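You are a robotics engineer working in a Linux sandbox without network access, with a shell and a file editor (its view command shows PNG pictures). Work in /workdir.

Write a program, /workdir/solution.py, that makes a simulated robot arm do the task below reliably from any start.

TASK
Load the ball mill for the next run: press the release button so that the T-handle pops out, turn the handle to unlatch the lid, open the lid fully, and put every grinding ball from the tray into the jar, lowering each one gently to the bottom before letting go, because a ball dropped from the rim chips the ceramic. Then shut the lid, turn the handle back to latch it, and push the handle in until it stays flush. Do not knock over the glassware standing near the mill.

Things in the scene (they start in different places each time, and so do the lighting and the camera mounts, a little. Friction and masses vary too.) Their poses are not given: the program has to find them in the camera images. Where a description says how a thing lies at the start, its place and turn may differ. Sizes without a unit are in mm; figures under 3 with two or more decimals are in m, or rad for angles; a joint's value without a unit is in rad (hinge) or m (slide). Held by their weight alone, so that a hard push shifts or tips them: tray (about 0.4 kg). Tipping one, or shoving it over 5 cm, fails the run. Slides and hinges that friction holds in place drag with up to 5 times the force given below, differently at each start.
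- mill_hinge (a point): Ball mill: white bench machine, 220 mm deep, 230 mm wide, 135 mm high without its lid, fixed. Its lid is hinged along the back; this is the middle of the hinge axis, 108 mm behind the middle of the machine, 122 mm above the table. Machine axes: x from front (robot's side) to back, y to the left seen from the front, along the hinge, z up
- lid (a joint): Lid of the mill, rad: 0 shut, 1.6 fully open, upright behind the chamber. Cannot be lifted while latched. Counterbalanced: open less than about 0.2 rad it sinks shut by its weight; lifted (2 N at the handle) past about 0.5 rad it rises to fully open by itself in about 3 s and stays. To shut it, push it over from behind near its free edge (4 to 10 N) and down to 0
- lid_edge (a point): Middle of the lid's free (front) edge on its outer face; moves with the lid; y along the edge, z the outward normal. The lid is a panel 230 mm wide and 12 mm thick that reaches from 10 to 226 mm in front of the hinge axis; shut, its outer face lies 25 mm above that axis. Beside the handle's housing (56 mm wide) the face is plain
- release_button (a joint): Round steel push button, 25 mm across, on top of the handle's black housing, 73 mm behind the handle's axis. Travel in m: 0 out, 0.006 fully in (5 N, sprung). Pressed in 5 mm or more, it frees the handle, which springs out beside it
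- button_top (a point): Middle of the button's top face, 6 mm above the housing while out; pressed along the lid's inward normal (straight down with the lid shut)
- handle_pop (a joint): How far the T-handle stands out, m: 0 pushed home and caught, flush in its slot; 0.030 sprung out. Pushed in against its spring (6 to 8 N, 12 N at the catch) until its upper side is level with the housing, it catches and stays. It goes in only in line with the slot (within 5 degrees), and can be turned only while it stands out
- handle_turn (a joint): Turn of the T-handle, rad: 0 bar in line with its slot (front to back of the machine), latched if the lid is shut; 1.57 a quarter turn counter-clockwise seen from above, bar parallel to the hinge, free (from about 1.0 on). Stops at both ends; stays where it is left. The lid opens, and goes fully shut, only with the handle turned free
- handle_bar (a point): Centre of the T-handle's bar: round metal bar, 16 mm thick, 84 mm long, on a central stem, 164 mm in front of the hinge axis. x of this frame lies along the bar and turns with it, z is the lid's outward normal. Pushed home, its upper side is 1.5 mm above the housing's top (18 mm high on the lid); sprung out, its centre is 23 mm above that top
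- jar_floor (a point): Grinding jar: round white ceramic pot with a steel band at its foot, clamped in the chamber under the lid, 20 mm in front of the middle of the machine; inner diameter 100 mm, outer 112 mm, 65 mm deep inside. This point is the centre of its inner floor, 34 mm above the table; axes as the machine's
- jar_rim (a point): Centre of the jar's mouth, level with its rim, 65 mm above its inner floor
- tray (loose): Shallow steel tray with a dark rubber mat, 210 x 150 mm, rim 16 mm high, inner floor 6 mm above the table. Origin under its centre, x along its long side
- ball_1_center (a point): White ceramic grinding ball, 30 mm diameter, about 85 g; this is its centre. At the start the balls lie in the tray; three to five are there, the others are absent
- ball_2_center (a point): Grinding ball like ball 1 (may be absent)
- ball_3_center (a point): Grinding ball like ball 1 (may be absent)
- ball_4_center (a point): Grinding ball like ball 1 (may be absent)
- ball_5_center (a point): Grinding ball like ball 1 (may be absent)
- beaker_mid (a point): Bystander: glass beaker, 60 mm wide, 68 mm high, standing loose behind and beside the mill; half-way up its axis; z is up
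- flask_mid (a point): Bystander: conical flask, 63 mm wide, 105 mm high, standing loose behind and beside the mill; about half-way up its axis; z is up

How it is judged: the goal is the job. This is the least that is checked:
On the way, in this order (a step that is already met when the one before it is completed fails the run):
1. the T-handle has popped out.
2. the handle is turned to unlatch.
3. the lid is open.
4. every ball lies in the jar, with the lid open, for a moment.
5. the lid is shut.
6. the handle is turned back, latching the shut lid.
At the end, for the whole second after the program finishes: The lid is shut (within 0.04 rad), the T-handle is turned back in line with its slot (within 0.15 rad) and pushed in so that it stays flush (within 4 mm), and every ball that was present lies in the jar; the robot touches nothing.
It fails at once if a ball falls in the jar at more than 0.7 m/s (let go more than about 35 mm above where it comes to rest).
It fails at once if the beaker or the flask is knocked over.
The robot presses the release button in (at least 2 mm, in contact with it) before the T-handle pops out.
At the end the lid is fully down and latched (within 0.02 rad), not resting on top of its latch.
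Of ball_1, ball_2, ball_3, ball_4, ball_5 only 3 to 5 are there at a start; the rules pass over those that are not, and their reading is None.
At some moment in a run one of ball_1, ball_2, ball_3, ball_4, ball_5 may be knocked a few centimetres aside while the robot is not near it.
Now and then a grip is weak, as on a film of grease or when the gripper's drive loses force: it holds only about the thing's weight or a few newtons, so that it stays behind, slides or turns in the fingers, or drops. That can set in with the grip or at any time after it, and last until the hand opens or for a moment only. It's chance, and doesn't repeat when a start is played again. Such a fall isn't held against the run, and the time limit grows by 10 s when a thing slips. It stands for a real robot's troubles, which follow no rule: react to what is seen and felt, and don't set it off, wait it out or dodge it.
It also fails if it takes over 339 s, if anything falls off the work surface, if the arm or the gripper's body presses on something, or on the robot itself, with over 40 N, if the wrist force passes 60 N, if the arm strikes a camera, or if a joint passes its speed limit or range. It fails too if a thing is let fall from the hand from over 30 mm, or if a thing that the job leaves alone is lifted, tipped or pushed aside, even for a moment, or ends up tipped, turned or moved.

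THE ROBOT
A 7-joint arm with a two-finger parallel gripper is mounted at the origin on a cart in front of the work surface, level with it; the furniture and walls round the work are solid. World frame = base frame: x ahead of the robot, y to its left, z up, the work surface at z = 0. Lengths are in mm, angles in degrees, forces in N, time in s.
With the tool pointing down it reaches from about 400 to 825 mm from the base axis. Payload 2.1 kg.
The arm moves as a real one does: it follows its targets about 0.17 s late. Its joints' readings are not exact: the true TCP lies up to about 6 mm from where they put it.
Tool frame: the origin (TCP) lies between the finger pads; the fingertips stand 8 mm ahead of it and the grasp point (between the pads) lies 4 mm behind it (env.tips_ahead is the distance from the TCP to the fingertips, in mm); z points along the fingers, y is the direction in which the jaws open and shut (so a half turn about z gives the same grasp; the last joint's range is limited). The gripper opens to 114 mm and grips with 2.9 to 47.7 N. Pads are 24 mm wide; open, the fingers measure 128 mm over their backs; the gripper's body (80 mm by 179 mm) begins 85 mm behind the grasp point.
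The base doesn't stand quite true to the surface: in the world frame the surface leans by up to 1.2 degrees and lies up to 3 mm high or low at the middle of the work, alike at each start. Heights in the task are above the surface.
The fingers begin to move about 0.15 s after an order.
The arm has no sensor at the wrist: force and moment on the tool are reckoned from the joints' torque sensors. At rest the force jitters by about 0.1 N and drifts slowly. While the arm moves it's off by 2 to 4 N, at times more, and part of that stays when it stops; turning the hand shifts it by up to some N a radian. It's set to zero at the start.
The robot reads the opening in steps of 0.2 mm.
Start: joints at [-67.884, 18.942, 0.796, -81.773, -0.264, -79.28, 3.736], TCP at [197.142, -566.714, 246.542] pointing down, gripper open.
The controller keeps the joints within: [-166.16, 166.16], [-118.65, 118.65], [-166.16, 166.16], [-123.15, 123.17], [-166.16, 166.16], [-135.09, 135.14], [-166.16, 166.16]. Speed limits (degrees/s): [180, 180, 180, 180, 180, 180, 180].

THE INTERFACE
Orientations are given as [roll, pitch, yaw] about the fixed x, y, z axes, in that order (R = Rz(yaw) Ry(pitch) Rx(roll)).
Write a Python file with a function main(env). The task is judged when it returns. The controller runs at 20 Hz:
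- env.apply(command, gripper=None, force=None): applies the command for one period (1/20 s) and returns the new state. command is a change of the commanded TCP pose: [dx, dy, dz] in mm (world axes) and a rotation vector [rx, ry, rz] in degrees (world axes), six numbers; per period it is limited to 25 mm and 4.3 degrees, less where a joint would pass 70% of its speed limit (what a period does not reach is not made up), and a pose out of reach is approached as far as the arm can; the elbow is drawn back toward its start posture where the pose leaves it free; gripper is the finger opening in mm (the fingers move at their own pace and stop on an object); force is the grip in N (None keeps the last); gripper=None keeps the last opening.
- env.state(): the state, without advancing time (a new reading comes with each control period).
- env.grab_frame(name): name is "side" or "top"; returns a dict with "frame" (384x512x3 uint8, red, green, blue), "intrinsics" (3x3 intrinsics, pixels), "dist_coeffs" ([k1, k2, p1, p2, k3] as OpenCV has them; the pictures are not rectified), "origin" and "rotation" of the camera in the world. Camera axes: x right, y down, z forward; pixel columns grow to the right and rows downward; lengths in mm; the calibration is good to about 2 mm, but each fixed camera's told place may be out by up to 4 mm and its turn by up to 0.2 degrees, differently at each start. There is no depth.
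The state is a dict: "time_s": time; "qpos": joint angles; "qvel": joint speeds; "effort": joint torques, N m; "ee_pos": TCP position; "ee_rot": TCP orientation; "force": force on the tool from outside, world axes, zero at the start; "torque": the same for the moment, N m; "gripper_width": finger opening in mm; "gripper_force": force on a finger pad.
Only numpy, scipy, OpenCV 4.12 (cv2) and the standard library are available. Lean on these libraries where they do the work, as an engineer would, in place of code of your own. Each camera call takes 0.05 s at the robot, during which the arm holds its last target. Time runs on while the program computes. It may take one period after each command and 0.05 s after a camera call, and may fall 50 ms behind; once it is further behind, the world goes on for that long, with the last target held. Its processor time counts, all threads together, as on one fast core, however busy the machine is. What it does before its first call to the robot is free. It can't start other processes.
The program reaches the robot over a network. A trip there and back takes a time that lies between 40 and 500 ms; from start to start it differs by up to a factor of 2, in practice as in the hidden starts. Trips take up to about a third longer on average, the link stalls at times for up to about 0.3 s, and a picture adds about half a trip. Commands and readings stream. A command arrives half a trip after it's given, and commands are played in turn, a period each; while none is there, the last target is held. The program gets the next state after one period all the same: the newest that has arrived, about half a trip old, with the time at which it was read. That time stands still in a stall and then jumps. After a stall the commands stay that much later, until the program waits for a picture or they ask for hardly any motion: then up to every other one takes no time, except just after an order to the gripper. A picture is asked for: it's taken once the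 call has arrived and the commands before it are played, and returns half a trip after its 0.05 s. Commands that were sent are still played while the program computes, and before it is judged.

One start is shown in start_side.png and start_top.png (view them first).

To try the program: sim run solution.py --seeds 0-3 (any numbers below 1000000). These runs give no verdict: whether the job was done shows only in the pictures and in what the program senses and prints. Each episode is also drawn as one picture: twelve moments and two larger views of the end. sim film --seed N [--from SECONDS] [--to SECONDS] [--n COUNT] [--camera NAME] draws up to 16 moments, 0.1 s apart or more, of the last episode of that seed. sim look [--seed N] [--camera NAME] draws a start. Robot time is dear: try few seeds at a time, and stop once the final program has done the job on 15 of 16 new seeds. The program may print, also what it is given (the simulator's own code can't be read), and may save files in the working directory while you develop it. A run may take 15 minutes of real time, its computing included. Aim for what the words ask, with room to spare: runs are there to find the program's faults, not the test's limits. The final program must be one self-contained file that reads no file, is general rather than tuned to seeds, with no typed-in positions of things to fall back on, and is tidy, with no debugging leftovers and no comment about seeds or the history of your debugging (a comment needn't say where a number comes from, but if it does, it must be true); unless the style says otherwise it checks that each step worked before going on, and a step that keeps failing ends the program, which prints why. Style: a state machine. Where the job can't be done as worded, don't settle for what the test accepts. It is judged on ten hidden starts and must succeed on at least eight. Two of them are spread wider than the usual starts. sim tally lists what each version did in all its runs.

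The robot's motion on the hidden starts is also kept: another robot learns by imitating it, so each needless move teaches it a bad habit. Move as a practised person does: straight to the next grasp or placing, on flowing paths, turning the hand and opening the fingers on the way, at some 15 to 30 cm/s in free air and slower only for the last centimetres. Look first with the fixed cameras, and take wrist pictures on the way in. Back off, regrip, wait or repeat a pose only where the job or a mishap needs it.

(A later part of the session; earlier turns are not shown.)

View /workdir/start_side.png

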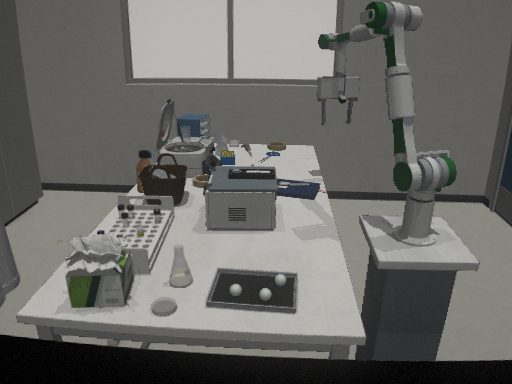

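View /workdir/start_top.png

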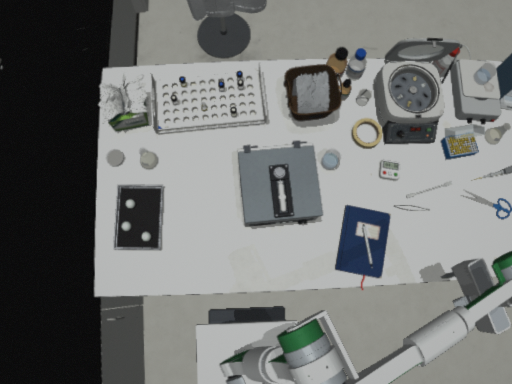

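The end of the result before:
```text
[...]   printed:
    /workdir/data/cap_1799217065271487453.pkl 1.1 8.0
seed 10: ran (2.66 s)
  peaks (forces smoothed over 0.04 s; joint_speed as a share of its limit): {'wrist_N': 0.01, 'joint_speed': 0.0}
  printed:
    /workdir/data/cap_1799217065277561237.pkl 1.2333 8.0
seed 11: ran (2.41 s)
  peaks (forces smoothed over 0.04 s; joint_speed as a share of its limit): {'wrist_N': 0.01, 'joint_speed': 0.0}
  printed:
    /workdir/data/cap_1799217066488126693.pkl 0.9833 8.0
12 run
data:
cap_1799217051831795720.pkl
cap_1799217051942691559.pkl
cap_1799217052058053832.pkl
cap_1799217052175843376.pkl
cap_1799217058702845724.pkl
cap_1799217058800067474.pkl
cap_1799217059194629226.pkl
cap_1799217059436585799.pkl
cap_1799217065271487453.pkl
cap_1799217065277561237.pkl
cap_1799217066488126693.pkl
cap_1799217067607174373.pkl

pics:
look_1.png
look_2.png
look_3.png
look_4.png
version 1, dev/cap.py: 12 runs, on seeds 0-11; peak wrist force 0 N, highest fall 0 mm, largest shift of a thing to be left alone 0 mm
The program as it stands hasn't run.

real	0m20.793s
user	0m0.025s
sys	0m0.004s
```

```bash
cd /workdir/data; i=0; for p in 52175843376 51942691559 52058053832 51831795720 58800067474 58702845724 59194629226 59436585799 67607174373 65271487453 65277561237 66488126693; do mv cap_17992170$p.pkl s$i.pkl; i=$((i+1)); done; ls; cd ..; cat > dev/common.py <<'E'
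import pickle, numpy as np, cv2
from scipy.spatial.transform import Rotation as Rot
def load(i): return pickle.load(open(f'/workdir/data/s{i}.pkl','rb'))
class Cam:
    def __init__(s,d):
        s.img=d['frame'];s.K=np.array(d['intrinsics']);s.D=np.array(d['dist_coeffs'],float);s.o=np.array(d['origin'],float)
        s.R=Rot.from_euler('xyz',d['rotation'],degrees=True).as_matrix()
    def proj(s,P):
        P=np.asarray(P,float);c=(P-s.o)@s.R;x=c[...,:2]/c[...,2:];r2=(x*x).sum(-1,keepdims=True)
        x=x*(1+s.D[0]*r2+s.D[1]*r2*r2)
        return x*[s.K[0,0],s.K[1,1]]+s.K[:2,2]
    def ray(s,uv):
        x=cv2.undistortPointsIter(np.array(uv,float).reshape(-1,1,2),s.K,s.D,None,None,(3,30,1e-9)).reshape(-1,2)
        return np.c_[x,np.ones(len(x))]@s.R.T
    def onz(s,uv,z):
        r=s.ray(uv);return s.o+r*((z-s.o[2])/r[:,2:])
def save(n,im): cv2.imwrite('/workdir/pics/'+n+'.png',im[...,::-1] if im.ndim==3 else im)
def tile(L,c):
    L=list(L)
    while len(L)%c: L.append(np.zeros_like(L[0]))
    return np.vstack([np.hstack(L[i:i+c]) for i in range(0,len(L),c)])
E
cd dev; python3 -c "
from common import *
save('t',tile([load(i)['top']['frame'] for i in range(12)],3))
save('s',tile([load(i)['side']['frame'] for i in range(12)],3))
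for i in range(12):
  d=load(i); print(d['top']['origin'].round(),d['top']['rotation'].round(1),d['side']['origin'].round(),d['side']['rotation'].round(1),d['top']['intrinsics'][0,0].round(),d['s']['ee_pos'].round(1), np.std(d['top']['frame']*1.-d['top2']['frame']))
"
```

View /workdir/pics/t.png

View /workdir/pics/s.png

```text
s0.pkl
s1.pkl
s10.pkl
s11.pkl
s2.pkl
s3.pkl
s4.pkl
s5.pkl
s6.pkl
s7.pkl
s8.pkl
s9.pkl
[ 272.   -5. 1409.] [-168.1    0.3  -90.2] [ 422. 1212.  606.] [-111.2    0.7 -175.5] 446.0 [ 198.4 -564.6  244.5] 1.4350605594653163
[ 274.  -17. 1406.] [-1.695e+02  1.000e-01 -9.110e+01] [ 440. 1217.  629.] [-112.4    0.4 -176.4] 446.0 [ 198.4 -564.6  244.5] 1.390781204185321
[ 259.  -23. 1432.] [-168.4    0.8  -91.4] [ 444. 1211.  624.] [-112.     1.2 -175.6] 446.0 [ 198.4 -564.6  244.5] 1.4271951007619674
[ 274.  -24. 1427.] [-169.1    0.7  -90.7] [ 422. 1207.  620.] [-112.5   -1.5 -174. ] 446.0 [ 198.4 -564.6  244.5] 1.4217330199683342
[ 276.  -18. 1403.] [-168.     0.7  -94.1] [ 429. 1219.  629.] [-111.6   -1.5 -174.1] 446.0 [ 198.4 -564.6  244.5] 1.361127846616191
[ 250.  -18. 1432.] [-167.7    0.6  -92. ] [ 452. 1207.  614.] [-112.3    1.1 -176.8] 446.0 [ 198.4 -564.6  244.5] 1.4032537921203676
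[ 258.  -37. 1432.] [-168.6    0.5  -88.7] [ 426. 1205.  629.] [-1.129e+02 -1.000e-01 -1.751e+02] 446.0 [ 198.4 -564.6  244.5] 1.3545055997715971
[ 276.   -7. 1402.] [-169.1   -1.   -90.9] [ 425. 1192.  599.] [-111.1   -1.2 -174.6] 446.0 [ 198.4 -564.6  244.5] 1.3245140631187904
[ 249.  -10. 1422.] [-167.5    0.8  -95.5] [ 451. 1221.  622.] [-112.2    0.8 -175.8] 446.0 [ 198.4 -564.6  244.5] 1.3744931750914897
[ 246.  -24. 1428.] [-167.5    0.2  -85.7] [ 441. 1192.  613.] [-112.6   -1.2 -174.3] 446.0 [ 198.5 -564.6  244.5] 1.4058329980240658
[ 262.  -20. 1436.] [-168.5    0.9  -96.9] [ 437. 1231.  605.] [-111.1   -1.7 -175.3] 446.0 [ 198.4 -564.6  244.5] 1.3728911050491532
[ 252.  -19. 1403.] [-167.1    0.2  -89.1] [ 427. 1209.  609.] [-111.2   -0.9 -174.5] 446.0 [ 198.4 -564.6  244.5] 1.4356908613466621
```

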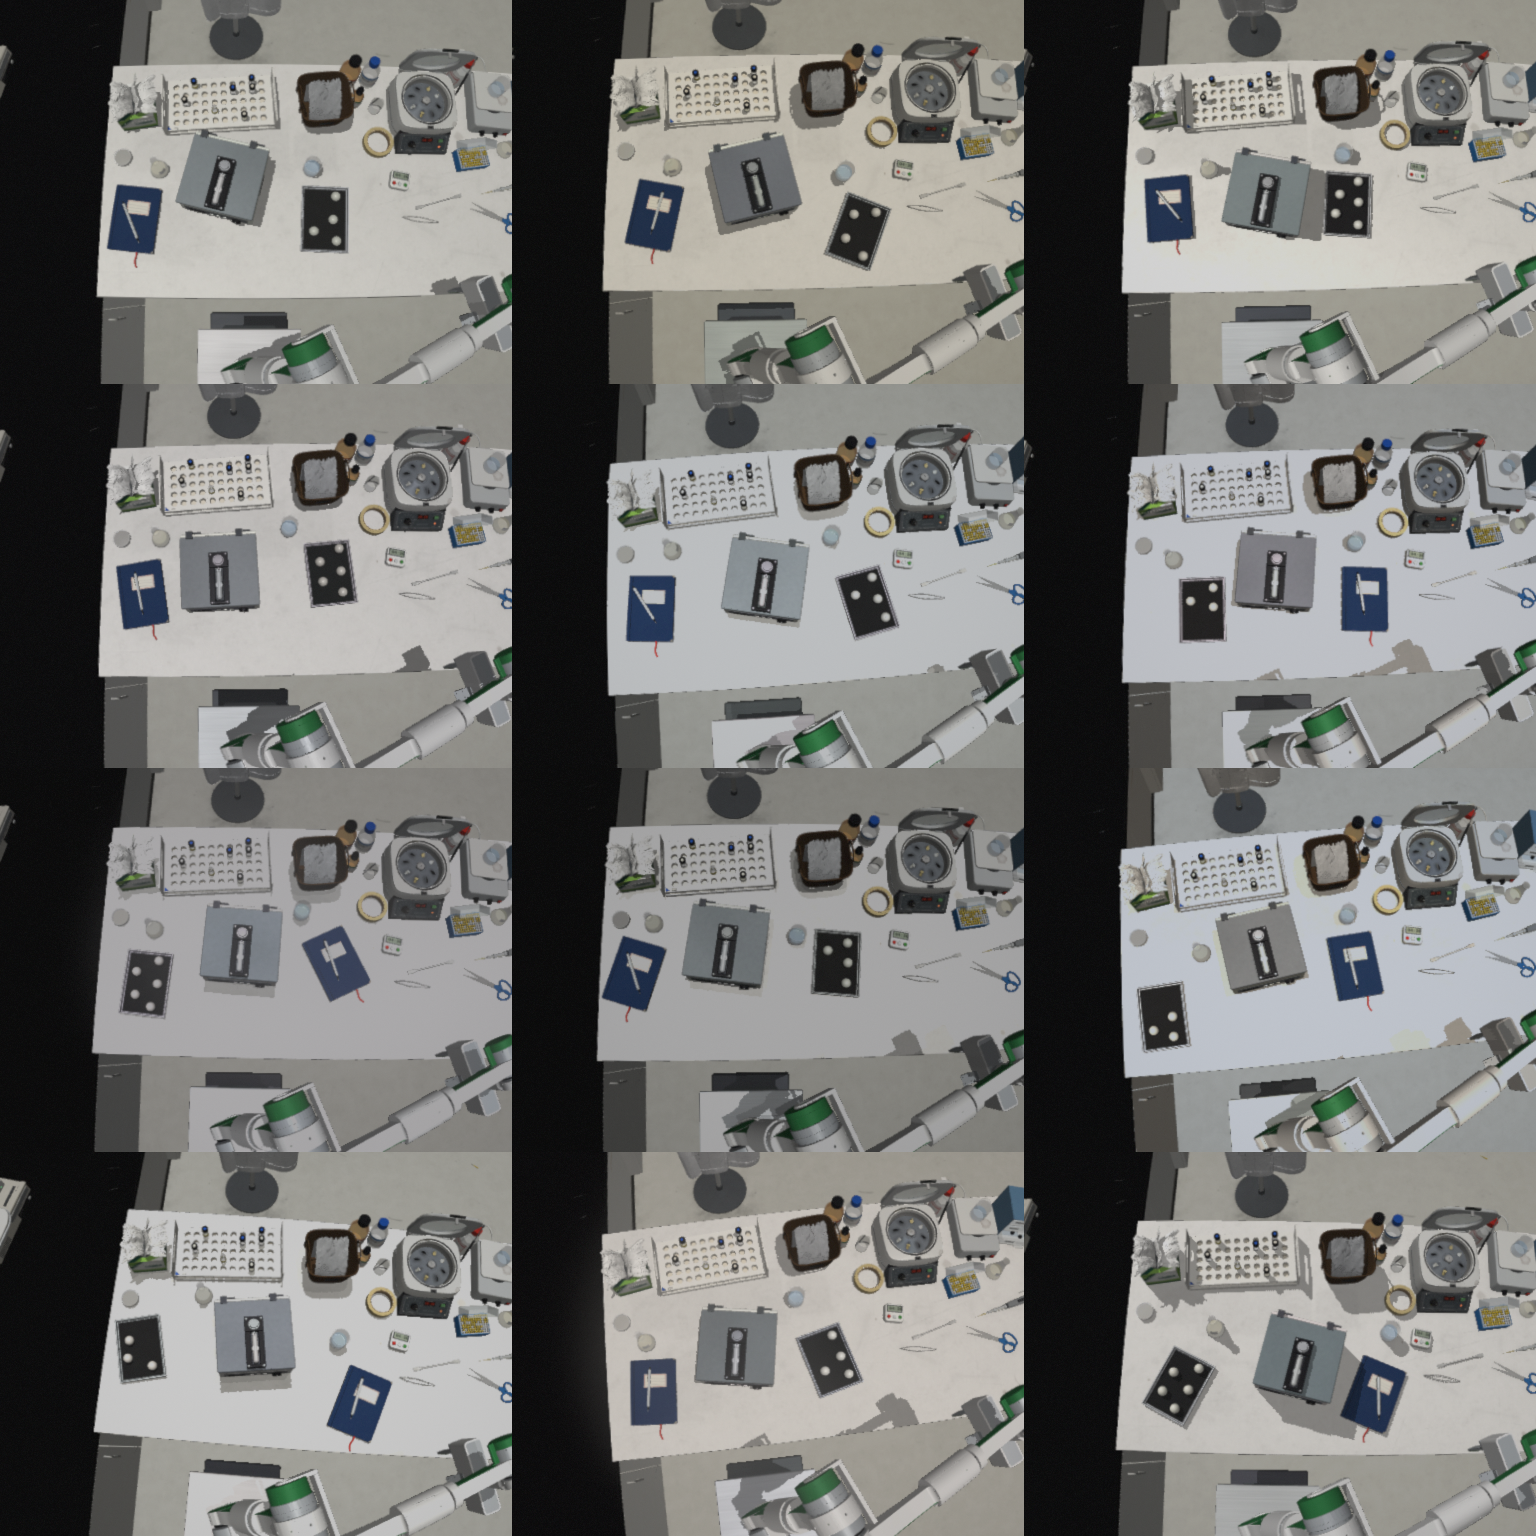

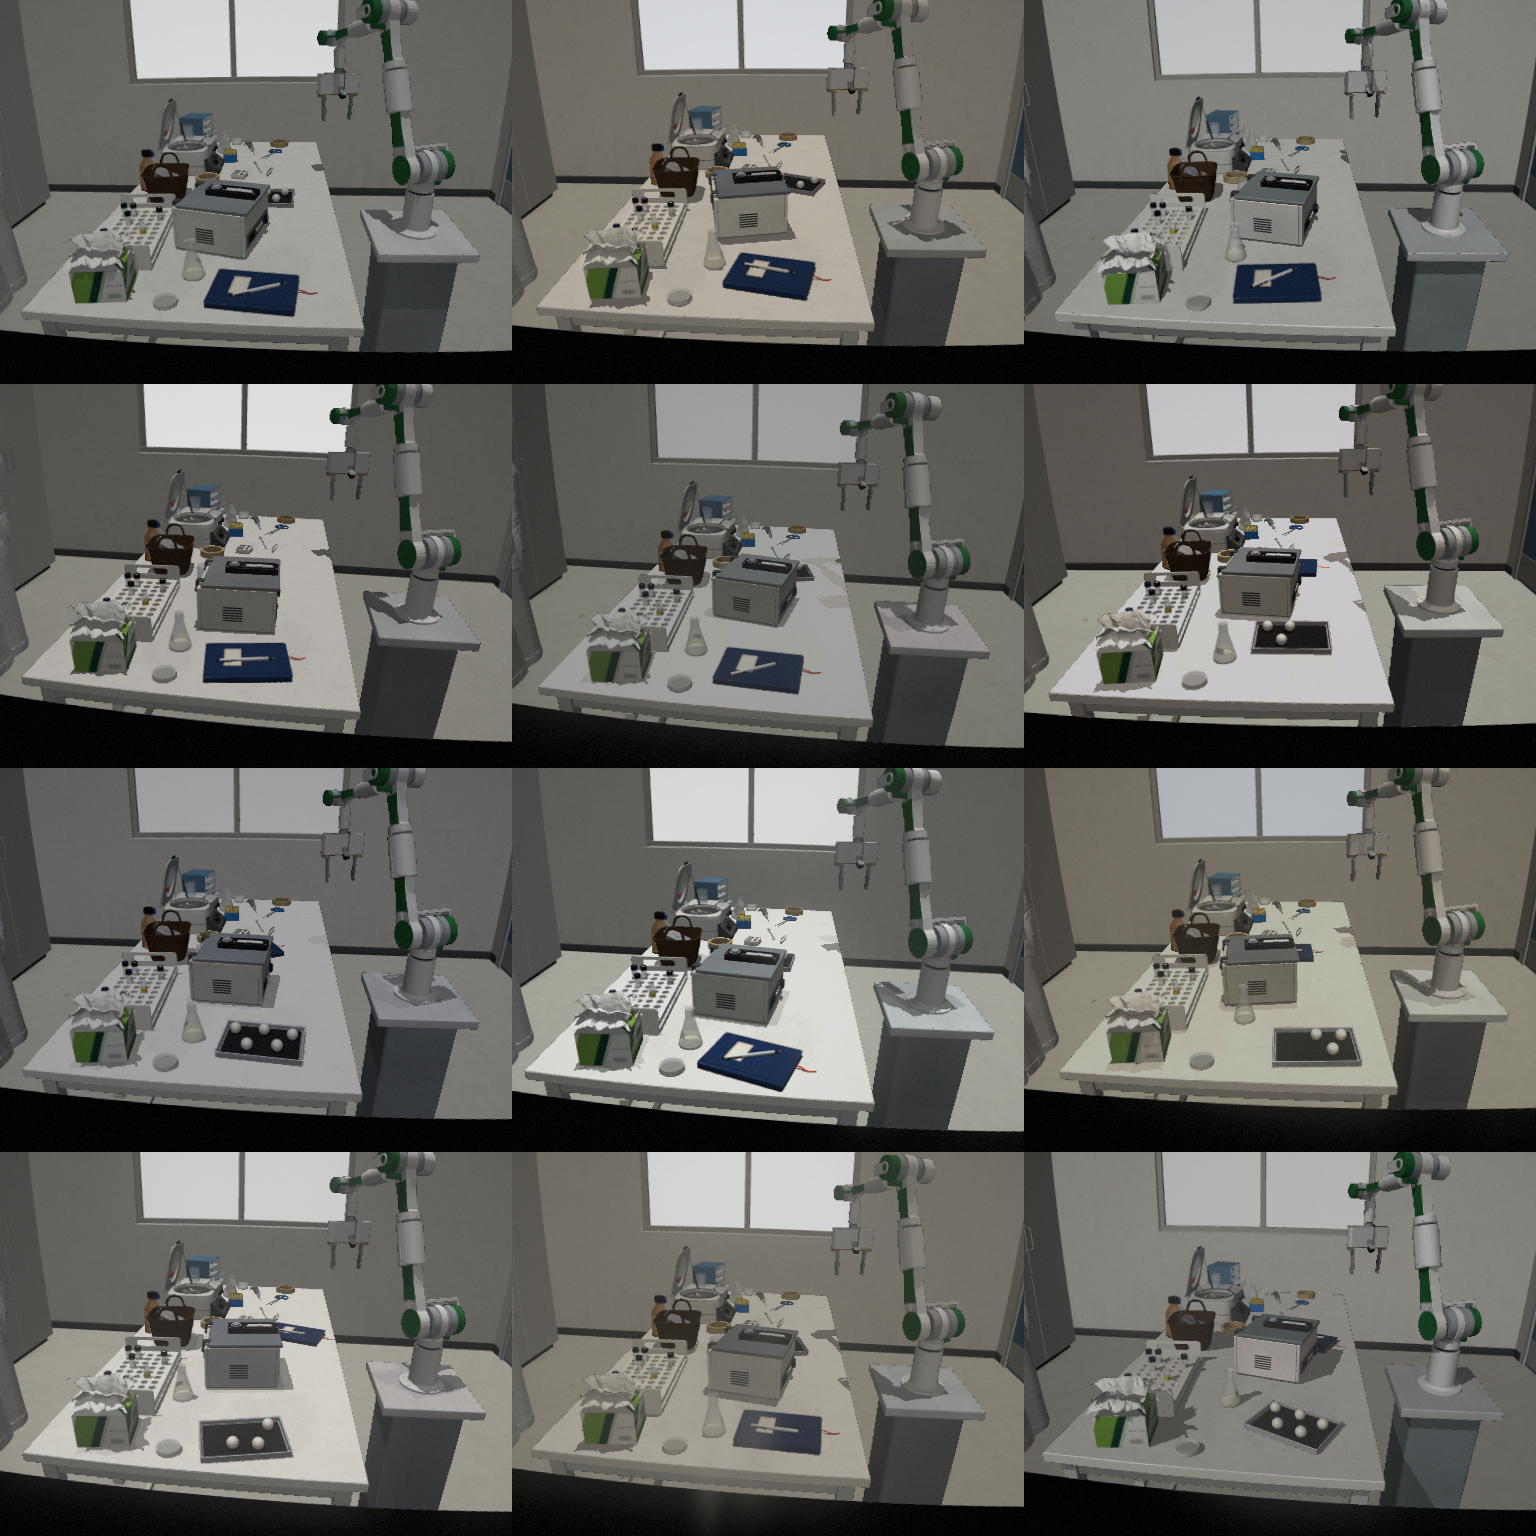

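```bash
cd /workdir/dev; cat >> common.py <<'E'
def ortho(c,z,x0,x1,y0,y1,res=1.):
    X,Y=np.meshgrid(np.arange(x1,x0,-res),np.arange(y1,y0,-res),indexing='ij')
    uv=c.proj(np.stack([X,Y,X*0+z],-1)).astype('f4')
    return cv2.remap(c.img,uv[...,0],uv[...,1],cv2.INTER_CUBIC)
E
python3 -c "
from common import *
save('t',tile([ortho(Cam(load(i)['top']),165,330,730,-230,230,.6) for i in (0,3,8,11)],2))
save('s',tile([cv2.resize(load(i)['side']['frame'][150:280,160:320],None,fx=5,fy=5,interpolation=cv2.INTER_CUBIC) for i in (0,3,8,11)],2))
save('g',np.hstack([cv2.resize(load(3)['side']['frame'][10:140,300:400],None,fx=6,fy=6,interpolation=cv2.INTER_CUBIC),cv2.resize(load(3)['top']['frame'][240:370,412:512],None,fx=6,fy=6,interpolation=cv2.INTER_CUBIC)]))
"
```

View /workdir/pics/t.png

View /workdir/pics/s.png

View /workdir/pics/g.png

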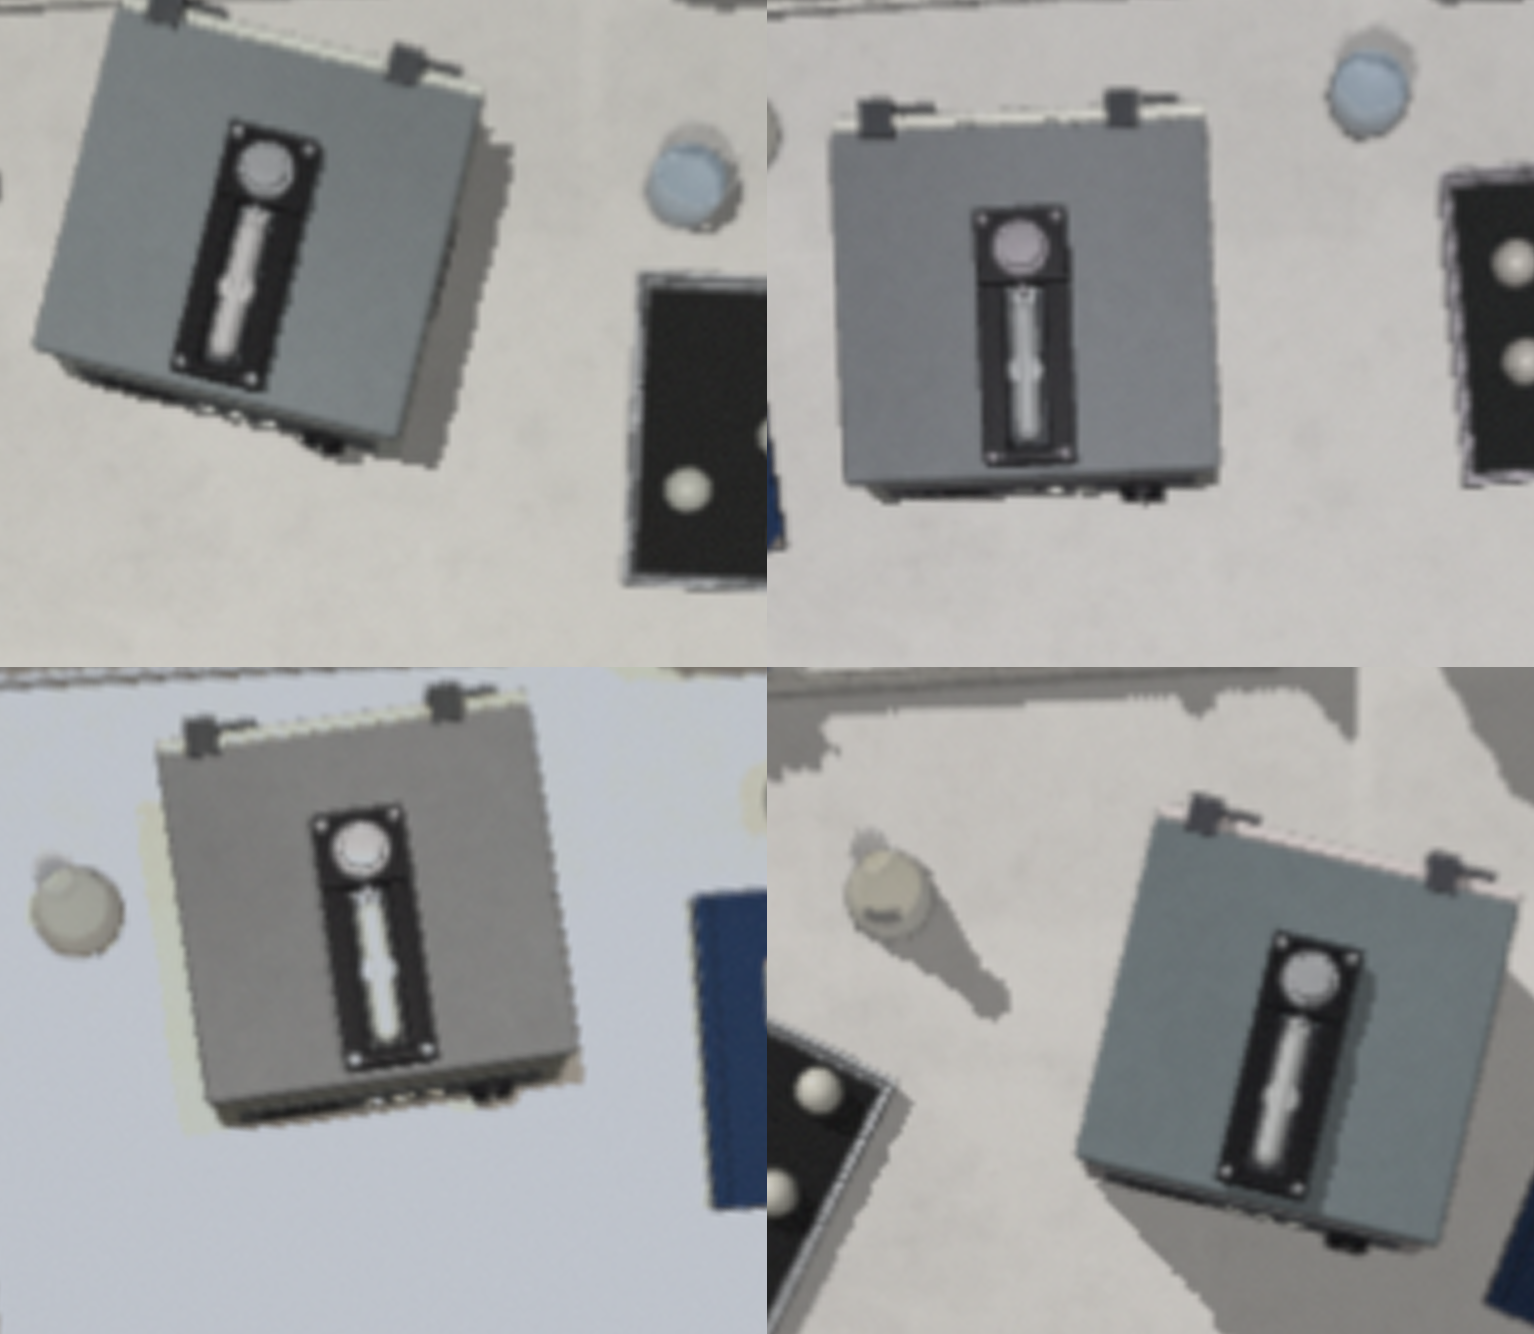

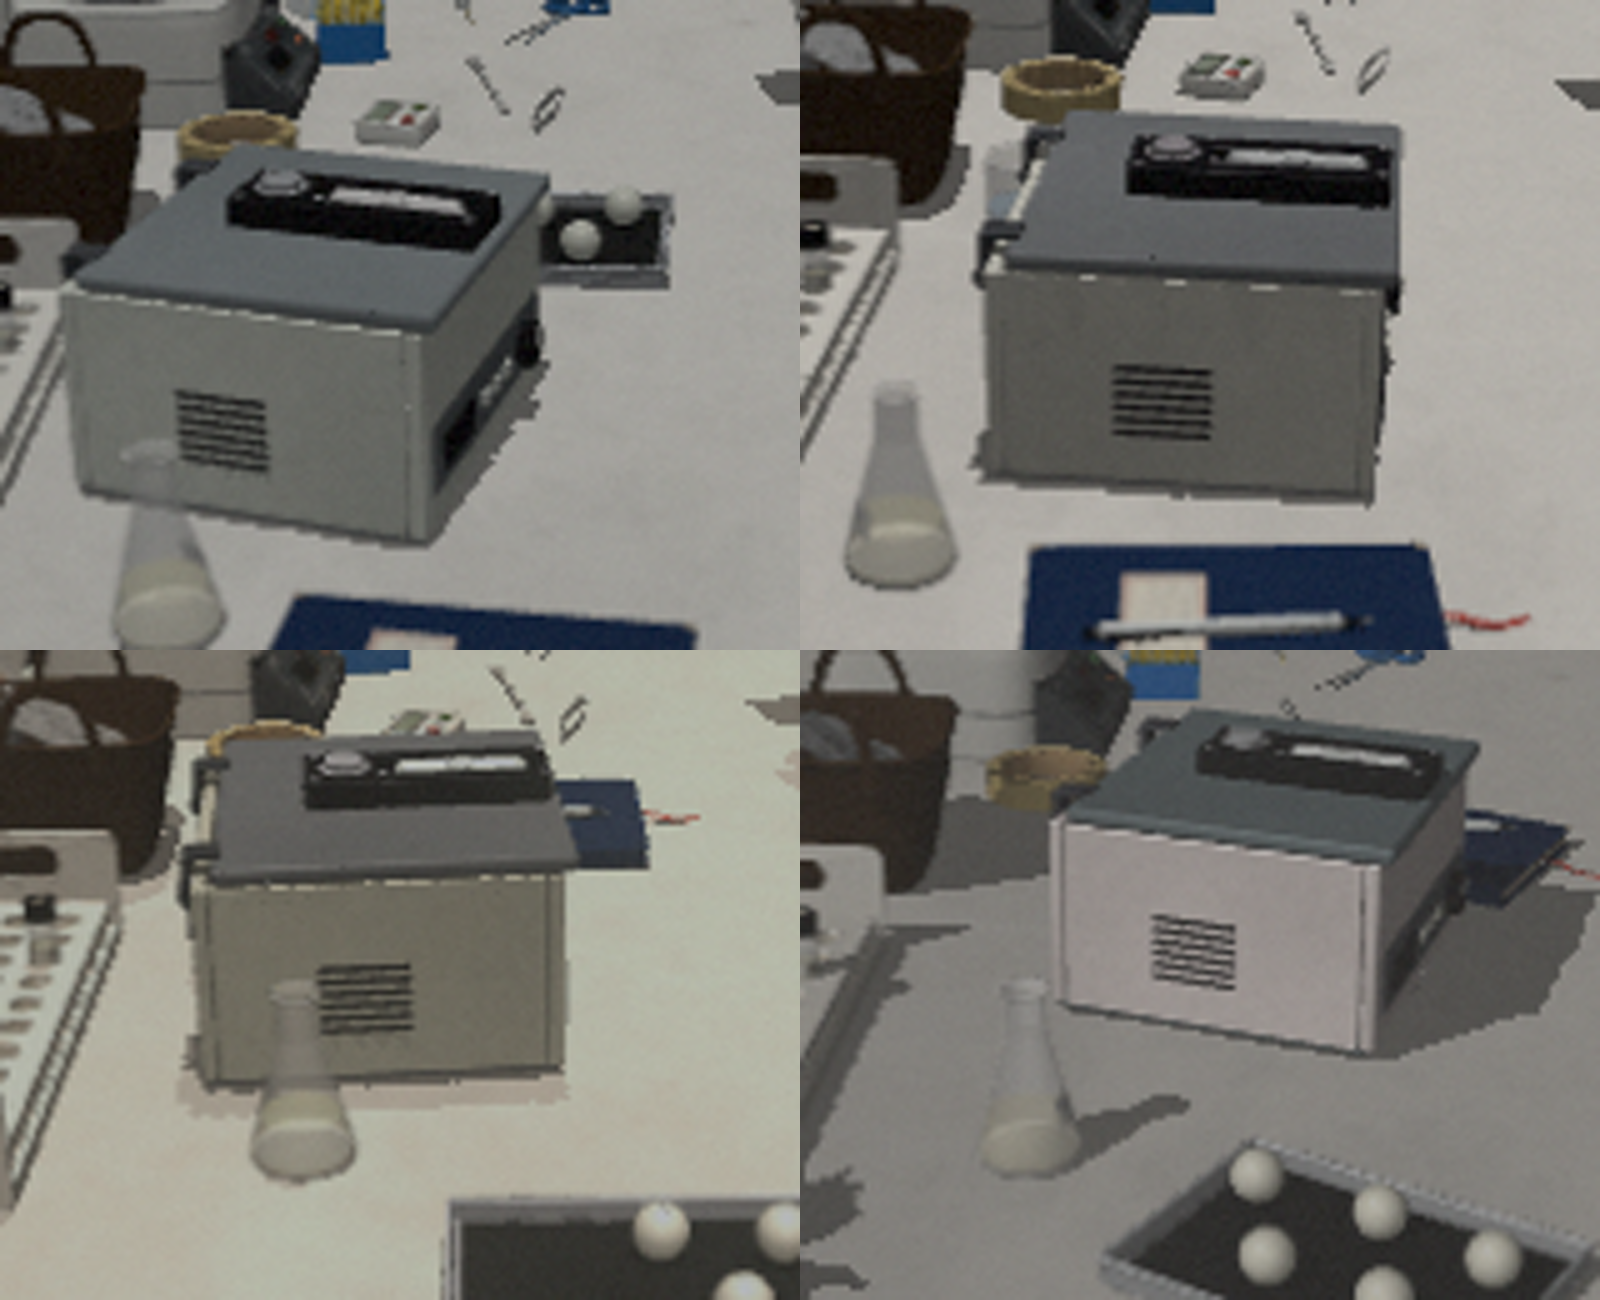

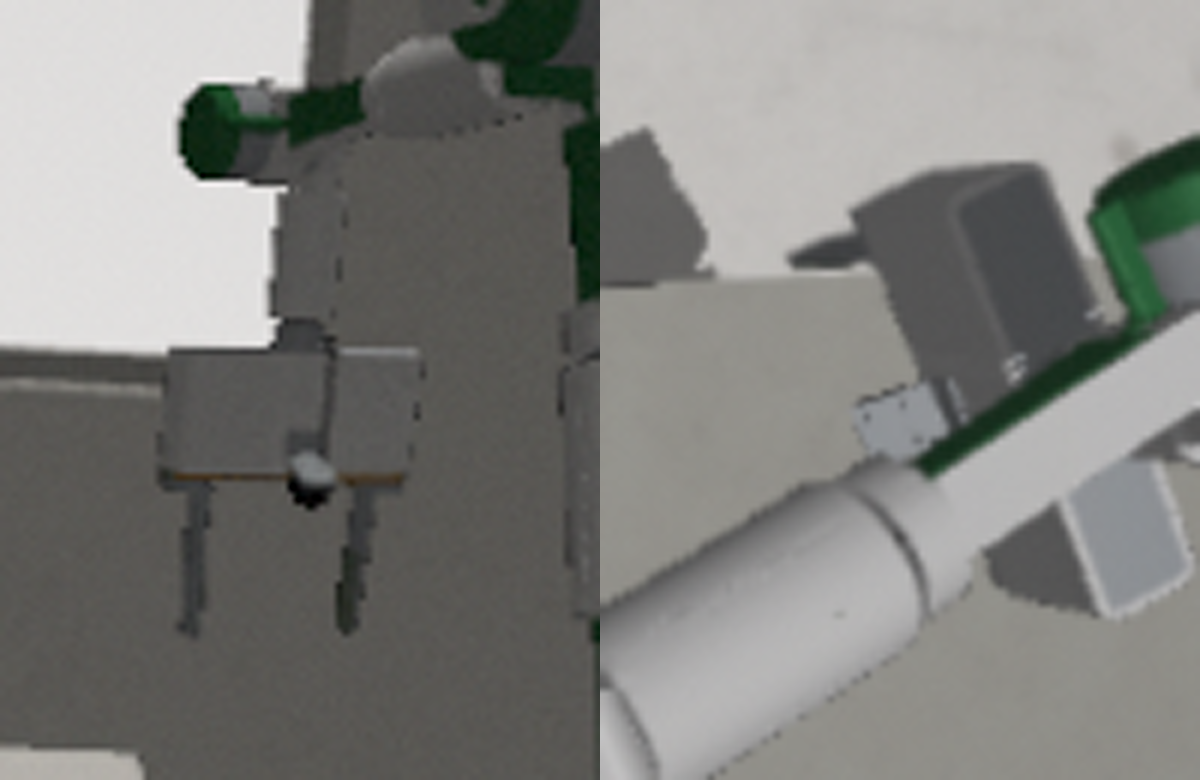

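```bash
cd /workdir/dev; cat > mill.py <<'E'
from common import *
import time
from scipy.optimize import least_squares
from scipy.special import expit
def gray(c): return cv2.cvtColor(c.img,cv2.COLOR_RGB2GRAY).astype('f4')
def samp(c,g,P):
    uv=c.proj(P).astype('f4'); return cv2.remap(g,uv[...,0],uv[...,1],cv2.INTER_LINEAR)
def model(x,y,s=1.5):
    box=lambda x0,x1,h: expit((x-x0)/s)*expit((x1-x)/s)*expit((h-abs(y))/s)
    return box(-218,-66,28), expit((16-np.hypot(x+91,y))/s), box(-206,-117,8)
def find(c):
    g=gray(c);r=4.
    X,Y=np.meshgrid(np.arange(250,900,r),np.arange(-450,450,r),indexing='ij')
    o=samp(c,g,np.stack([X,Y,X*0+165],-1))
    u,v=np.meshgrid(np.arange(-84,85,r),np.arange(-64,65,r),indexing='ij')
    best=(-1,)
    for a in np.radians(np.arange(-40,41,4)):
        x=u*np.cos(a)+v*np.sin(a)-142;y=-u*np.sin(a)+v*np.cos(a)
        h,b,t=model(x,y)
        T=(1-.8*h+1.2*b+1.3*t).astype('f4')
        m=cv2.matchTemplate(o,T,cv2.TM_CCOEFF_NORMED);_,s,_,(j,i)=cv2.minMaxLoc(m)
        if s>best[0]: best=(s,X[i,j]+84+142*np.cos(a),Y[i,j]+64+142*np.sin(a),a)
    x,y=np.meshgrid(np.arange(-224,-54,2.),np.arange(-40,41,2.),indexing='ij')
    A=np.stack([x*0+1,*model(x,y)],-1).reshape(-1,4);Ap=np.linalg.pinv(A)
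    def res(p):
        s=samp(c,g,w(p,x,y,165)).ravel();return s-A@(Ap@s)
    p=least_squares(lambda d:res(np.array(best[1:])+d*[1,1,.01]-[10,10,.1]),np.ones(3)*10,diff_step=.03).x*[1,1,.01]+best[1:]-[10,10,.1]
    return best,p
def w(p,x,y,z): return np.stack([p[0]+x*np.cos(p[2])-y*np.sin(p[2]),p[1]+x*np.sin(p[2])+y*np.cos(p[2]),x*0+z],-1)
if __name__=='__main__':
    acc=[];acc2=[]
    for i in range(12):
        d=load(i);c=Cam(d['top']);t=time.time();b,p=find(c);print(i,np.round(b,2),p[:2].round(1),np.degrees(p[2]).round(2),round(time.time()-t,3),d['s']['qpos'].round(2))
        x,y=np.meshgrid(np.arange(20,-250,-1/3),np.arange(130,-130,-1/3),indexing='ij')
        acc.append(samp(c,gray(c),w(p,x,y,165)));acc2.append(samp(c,gray(c),w(p,x,y,147)))
    im=np.hstack([np.mean(acc,0),np.mean(acc2,0)]).astype('u1');save('t',im)
    m=np.mean(acc,0)
    print([(int(a),int(b)) for a,b in zip(x[::6,0],m[::6,390])]);print([(int(a),int(b)) for a,b in zip(x[::6,0],m[::6,390+36+21])])
    for r in (333,470,552):print([(round(a),int(b)) for a,b in zip(y[0,270:511:6],m[r,270:511:6])])
    m=np.mean(acc2,0);print([(round(a),int(b)) for a,b in zip(x[::6,0],m[::6,390-120])])
E
python3 mill.py
```

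View /workdir/pics/t.png

```text
0 [ 9.200e-01  7.145e+02  4.286e+01 -2.800e-01] [715.9  47.4] -14.26 0.036 [-67.87  18.94   0.99 -82.02  -0.26 -79.28   3.81]
1 [9.200e-01 6.809e+02 2.352e+01 2.100e-01] [679.1  24.9] 13.13 0.025 [-67.87  18.94   0.99 -82.02  -0.26 -79.27   3.81]
2 [ 9.000e-01  6.529e+02 -1.952e+01 -2.100e-01] [651.1 -17. ] -11.42 0.028 [-67.87  18.94   0.99 -82.02  -0.26 -79.27   3.81]
3 [9.1000e-01 6.7165e+02 8.3910e+01 7.0000e-02] [672.3  84.1] 3.32 0.039 [-67.87  18.94   0.99 -82.02  -0.26 -79.28   3.81]
4 [ 9.100e-01  6.689e+02 -5.952e+01 -2.100e-01] [668.6 -60.2] -11.67 0.028 [-67.87  18.94   0.99 -82.02  -0.26 -79.28   3.81]
5 [ 9.3000e-01  6.8262e+02 -4.1760e+01 -1.4000e-01] [682.9 -38.8] -6.37 0.026 [-67.87  18.94   0.99 -82.02  -0.26 -79.28   3.81]
6 [ 9.2000e-01  6.9965e+02 -7.9100e+00 -7.0000e-02] [700.4  -5.2] -3.41 0.026 [-67.87  18.94   0.99 -82.02  -0.26 -79.27   3.81]
7 [ 9.1000e-01  6.9862e+02  5.0240e+01 -1.4000e-01] [699.4  50.4] -7.33 0.027 [-67.87  18.94   0.99 -82.02  -0.26 -79.28   3.81]
8 [9.5000e-01 7.1062e+02 2.5760e+01 1.4000e-01] [710.4  26.6] 8.25 0.023 [-67.87  18.94   0.99 -82.02  -0.26 -79.27   3.81]
9 [9.1000e-01 6.9062e+02 5.7600e+00 1.4000e-01] [691.5   6.7] 8.15 0.031 [-67.87  18.94   0.99 -82.02  -0.26 -79.27   3.81]
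10 [ 9.1000e-01  6.5862e+02  2.2240e+01 -1.4000e-01] [658.7  18.1] -9.11 0.034 [-67.87  18.94   0.99 -82.02  -0.26 -79.28   3.81]
11 [ 8.8000e-01  6.3290e+02 -1.1152e+02 -2.1000e-01] [ 631.4 -115.2] -13.0 0.035 [-67.87  18.94   0.99 -82.02  -0.26 -79.27   3.81]
[(20, 177), (18, 179), (16, 182), (14, 185), (12, 186), (10, 186), (8, 186), (6, 186), (4, 186), (2, 186), (0, 186), (-1, 186), (-3, 185), (-5, 181), (-7, 179), (-9, 183), (-11, 184), (-13, 176), (-15, 155), (-17, 136), (-19, 125), (-21, 122), (-23, 122), (-25, 122), (-27, 122), (-29, 122), (-31, 122), (-33, 122), (-35, 122), (-37, 122), (-39, 122), (-41, 121), (-43, 121), (-45, 122), (-47, 122), (-49, 122), (-51, 122), (-53, 122), (-55, 122), (-57, 122), (-59, 121), (-61, 119), (-63, 108), (-65, 87), (-67, 64), (-69, 55), (-71, 64), (-73, 99), (-75, 128), (-77, 145), (-79, 151), (-81, 153), (-83, 154), (-85, 155), (-87, 156), (-89, 157), (-91, 157), (-93, 158), (-95, 159), (-97, 155), (-99, 139), (-101, 128), (-103, 129), (-105, 109), (-107, 80), (-109, 60), (-111, 73), (-113, 103), (-115, 130), (-117, 139), (-119, 148), (-121, 152), (-123, 154), (-125, 160), (-127, 168), (-129, 172), (-131, 173), (-133, 173), (-135, 173), (-137, 173), (-139, 173), (-141, 173), (-143, 173), (-145, 173), (-147, 172), (-149, 172), (-151, 172), (-153, 173), (-155, 173), (-157, 174), (-159, 175), (-161, 175), (-163, 176), (-165, 176), (-167, 176), (-169, 176), (-171, 175), (-173, 175), (-175, 175), (-177, 174), (-179, 174), (-181, 174), (-183, 174), (-185, 174), (-187, 174), (-189, 174), (-191, 174), (-193, 173), (-195, 173), (-197, 170), (-199, 162), (-201, 148), (-203, 126), (-205, 97), (-207, 72), (-209, 55), (-211, 47), (-213, 45), (-215, 46), (-217, 42), (-219, 49), (-221, 73), (-223, 95), (-225, 97), (-227, 85), (-229, 74), (-231, 69), (-233, 72), (-235, 83), (-237, 100), (-239, 121), (-241, 138), (-243, 151), (-245, 158), (-247, 162)]
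[(20, 181), (18, 182), (16, 183), (14, 185), (12, 186), (10, 186), (8, 186), (6, 186), (4, 186), (2, 186), (0, 186), (-1, 186), (-3, 185), (-5, 181), (-7, 178), (-9, 181), (-11, 184), (-13, 175), (-15, 154), (-17, 135), (-19, 125), (-21, 122), (-23, 122), (-25, 122), (-27, 122), (-29, 122), (-31, 122), (-33, 122), (-35, 122), (-37, 122), (-39, 122), (-41, 122), (-43, 122), (-45, 122), (-47, 122), (-49, 122), (-51, 122), (-53, 122), (-55, 122), (-57, 122), (-59, 122), (-61, 121), (-63, 113), (-65, 91), (-67, 75), (-69, 72), (-71, 80), (-73, 73), (-75, 60), (-77, 50), (-79, 46), (-81, 47), (-83, 52), (-85, 56), (-87, 59), (-89, 60), (-91, 61), (-93, 58), (-95, 54), (-97, 49), (-99, 46), (-101, 45), (-103, 45), (-105, 45), (-107, 44), (-109, 39), (-111, 36), (-113, 39), (-115, 42), (-117, 42), (-119, 42), (-121, 43), (-123, 43), (-125, 43), (-127, 43), (-129, 43), (-131, 43), (-133, 43), (-135, 43), (-137, 43), (-139, 43), (-141, 44), (-143, 44), (-145, 44), (-147, 44), (-149, 44), (-151, 44), (-153, 44), (-155, 44), (-157, 44), (-159, 44), (-161, 45), (-163, 44), (-165, 44), (-167, 45), (-169, 44), (-171, 44), (-173, 45), (-175, 45), (-177, 45), (-179, 45), (-181, 45), (-183, 45), (-185, 45), (-187, 45), (-189, 45), (-191, 45), (-193, 45), (-195, 45), (-197, 45), (-199, 45), (-201, 46), (-203, 46), (-205, 45), (-207, 48), (-209, 56), (-211, 77), (-213, 93), (-215, 90), (-217, 70), (-219, 60), (-221, 74), (-223, 95), (-225, 98), (-227, 88), (-229, 76), (-231, 69), (-233, 70), (-235, 83), (-237, 100), (-239, 116), (-241, 129), (-243, 145), (-245, 157), (-247, 163)]
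[(40, 121), (38, 121), (36, 122), (34, 121), (32, 117), (30, 106), (28, 83), (26, 60), (24, 47), (22, 45), (20, 51), (18, 69), (16, 98), (14, 127), (12, 142), (10, 150), (8, 155), (6, 156), (4, 157), (2, 157), (0, 157), (-2, 157), (-4, 157), (-6, 156), (-8, 154), (-10, 147), (-12, 136), (-14, 127), (-16, 108), (-18, 75), (-20, 52), (-22, 45), (-24, 45), (-26, 53), (-28, 69), (-30, 91), (-32, 107), (-34, 113), (-36, 116), (-38, 118), (-40, 120)]
[(40, 122), (38, 122), (36, 122), (34, 122), (32, 118), (30, 106), (28, 81), (26, 57), (24, 46), (22, 43), (20, 43), (18, 43), (16, 42), (14, 42), (12, 49), (10, 69), (8, 100), (6, 131), (4, 158), (2, 171), (0, 173), (-2, 167), (-4, 151), (-6, 128), (-8, 96), (-10, 68), (-12, 51), (-14, 42), (-16, 42), (-18, 43), (-20, 43), (-22, 44), (-24, 45), (-26, 54), (-28, 73), (-30, 96), (-32, 110), (-34, 115), (-36, 117), (-38, 119), (-40, 121)]
[(40, 122), (38, 122), (36, 122), (34, 121), (32, 117), (30, 104), (28, 79), (26, 55), (24, 46), (22, 44), (20, 44), (18, 44), (16, 45), (14, 53), (12, 80), (10, 120), (8, 156), (6, 172), (4, 173), (2, 174), (0, 176), (-2, 173), (-4, 172), (-6, 168), (-8, 149), (-10, 109), (-12, 67), (-14, 48), (-16, 44), (-18, 44), (-20, 44), (-22, 44), (-24, 46), (-26, 56), (-28, 75), (-30, 97), (-32, 110), (-34, 115), (-36, 118), (-38, 121), (-40, 122)]
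[(20, 183), (18, 183), (16, 182), (14, 181), (12, 183), (10, 184), (8, 185), (6, 186), (4, 185), (2, 184), (0, 180), (-2, 178), (-4, 182), (-6, 184), (-8, 176), (-10, 155), (-12, 136), (-14, 125), (-16, 122), (-18, 121), (-20, 121), (-22, 121), (-24, 121), (-26, 121), (-28, 121), (-30, 121), (-32, 121), (-34, 121), (-36, 121), (-38, 121), (-40, 121), (-42, 121), (-44, 121), (-46, 121), (-48, 121), (-50, 121), (-52, 122), (-54, 122), (-56, 122), (-58, 122), (-60, 122), (-62, 122), (-64, 122), (-66, 122), (-68, 122), (-70, 122), (-72, 122), (-74, 122), (-76, 122), (-78, 122), (-80, 121), (-82, 121), (-84, 121), (-86, 121), (-88, 121), (-90, 121), (-92, 121), (-94, 122), (-96, 122), (-98, 122), (-100, 122), (-102, 122), (-104, 122), (-106, 122), (-108, 122), (-110, 122), (-112, 122), (-114, 122), (-116, 122), (-118, 122), (-120, 122), (-122, 122), (-124, 122), (-126, 122), (-128, 122), (-130, 122), (-132, 122), (-134, 122), (-136, 122), (-138, 122), (-140, 122), (-142, 122), (-144, 122), (-146, 122), (-148, 122), (-150, 122), (-152, 122), (-154, 122), (-156, 122), (-158, 122), (-160, 122), (-162, 122), (-164, 122), (-166, 122), (-168, 123), (-170, 123), (-172, 123), (-174, 123), (-176, 123), (-178, 123), (-180, 124), (-182, 124), (-184, 124), (-186, 124), (-188, 124), (-190, 124), (-192, 124), (-194, 124), (-196, 124), (-198, 124), (-200, 124), (-202, 124), (-204, 124), (-206, 124), (-208, 124), (-210, 124), (-212, 124), (-214, 124), (-216, 124), (-218, 124), (-220, 123), (-222, 115), (-224, 100), (-226, 82), (-228, 69), (-230, 60), (-232, 56), (-234, 65), (-236, 87), (-238, 111), (-240, 136), (-242, 152), (-244, 159), (-246, 164), (-248, 166)]
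```

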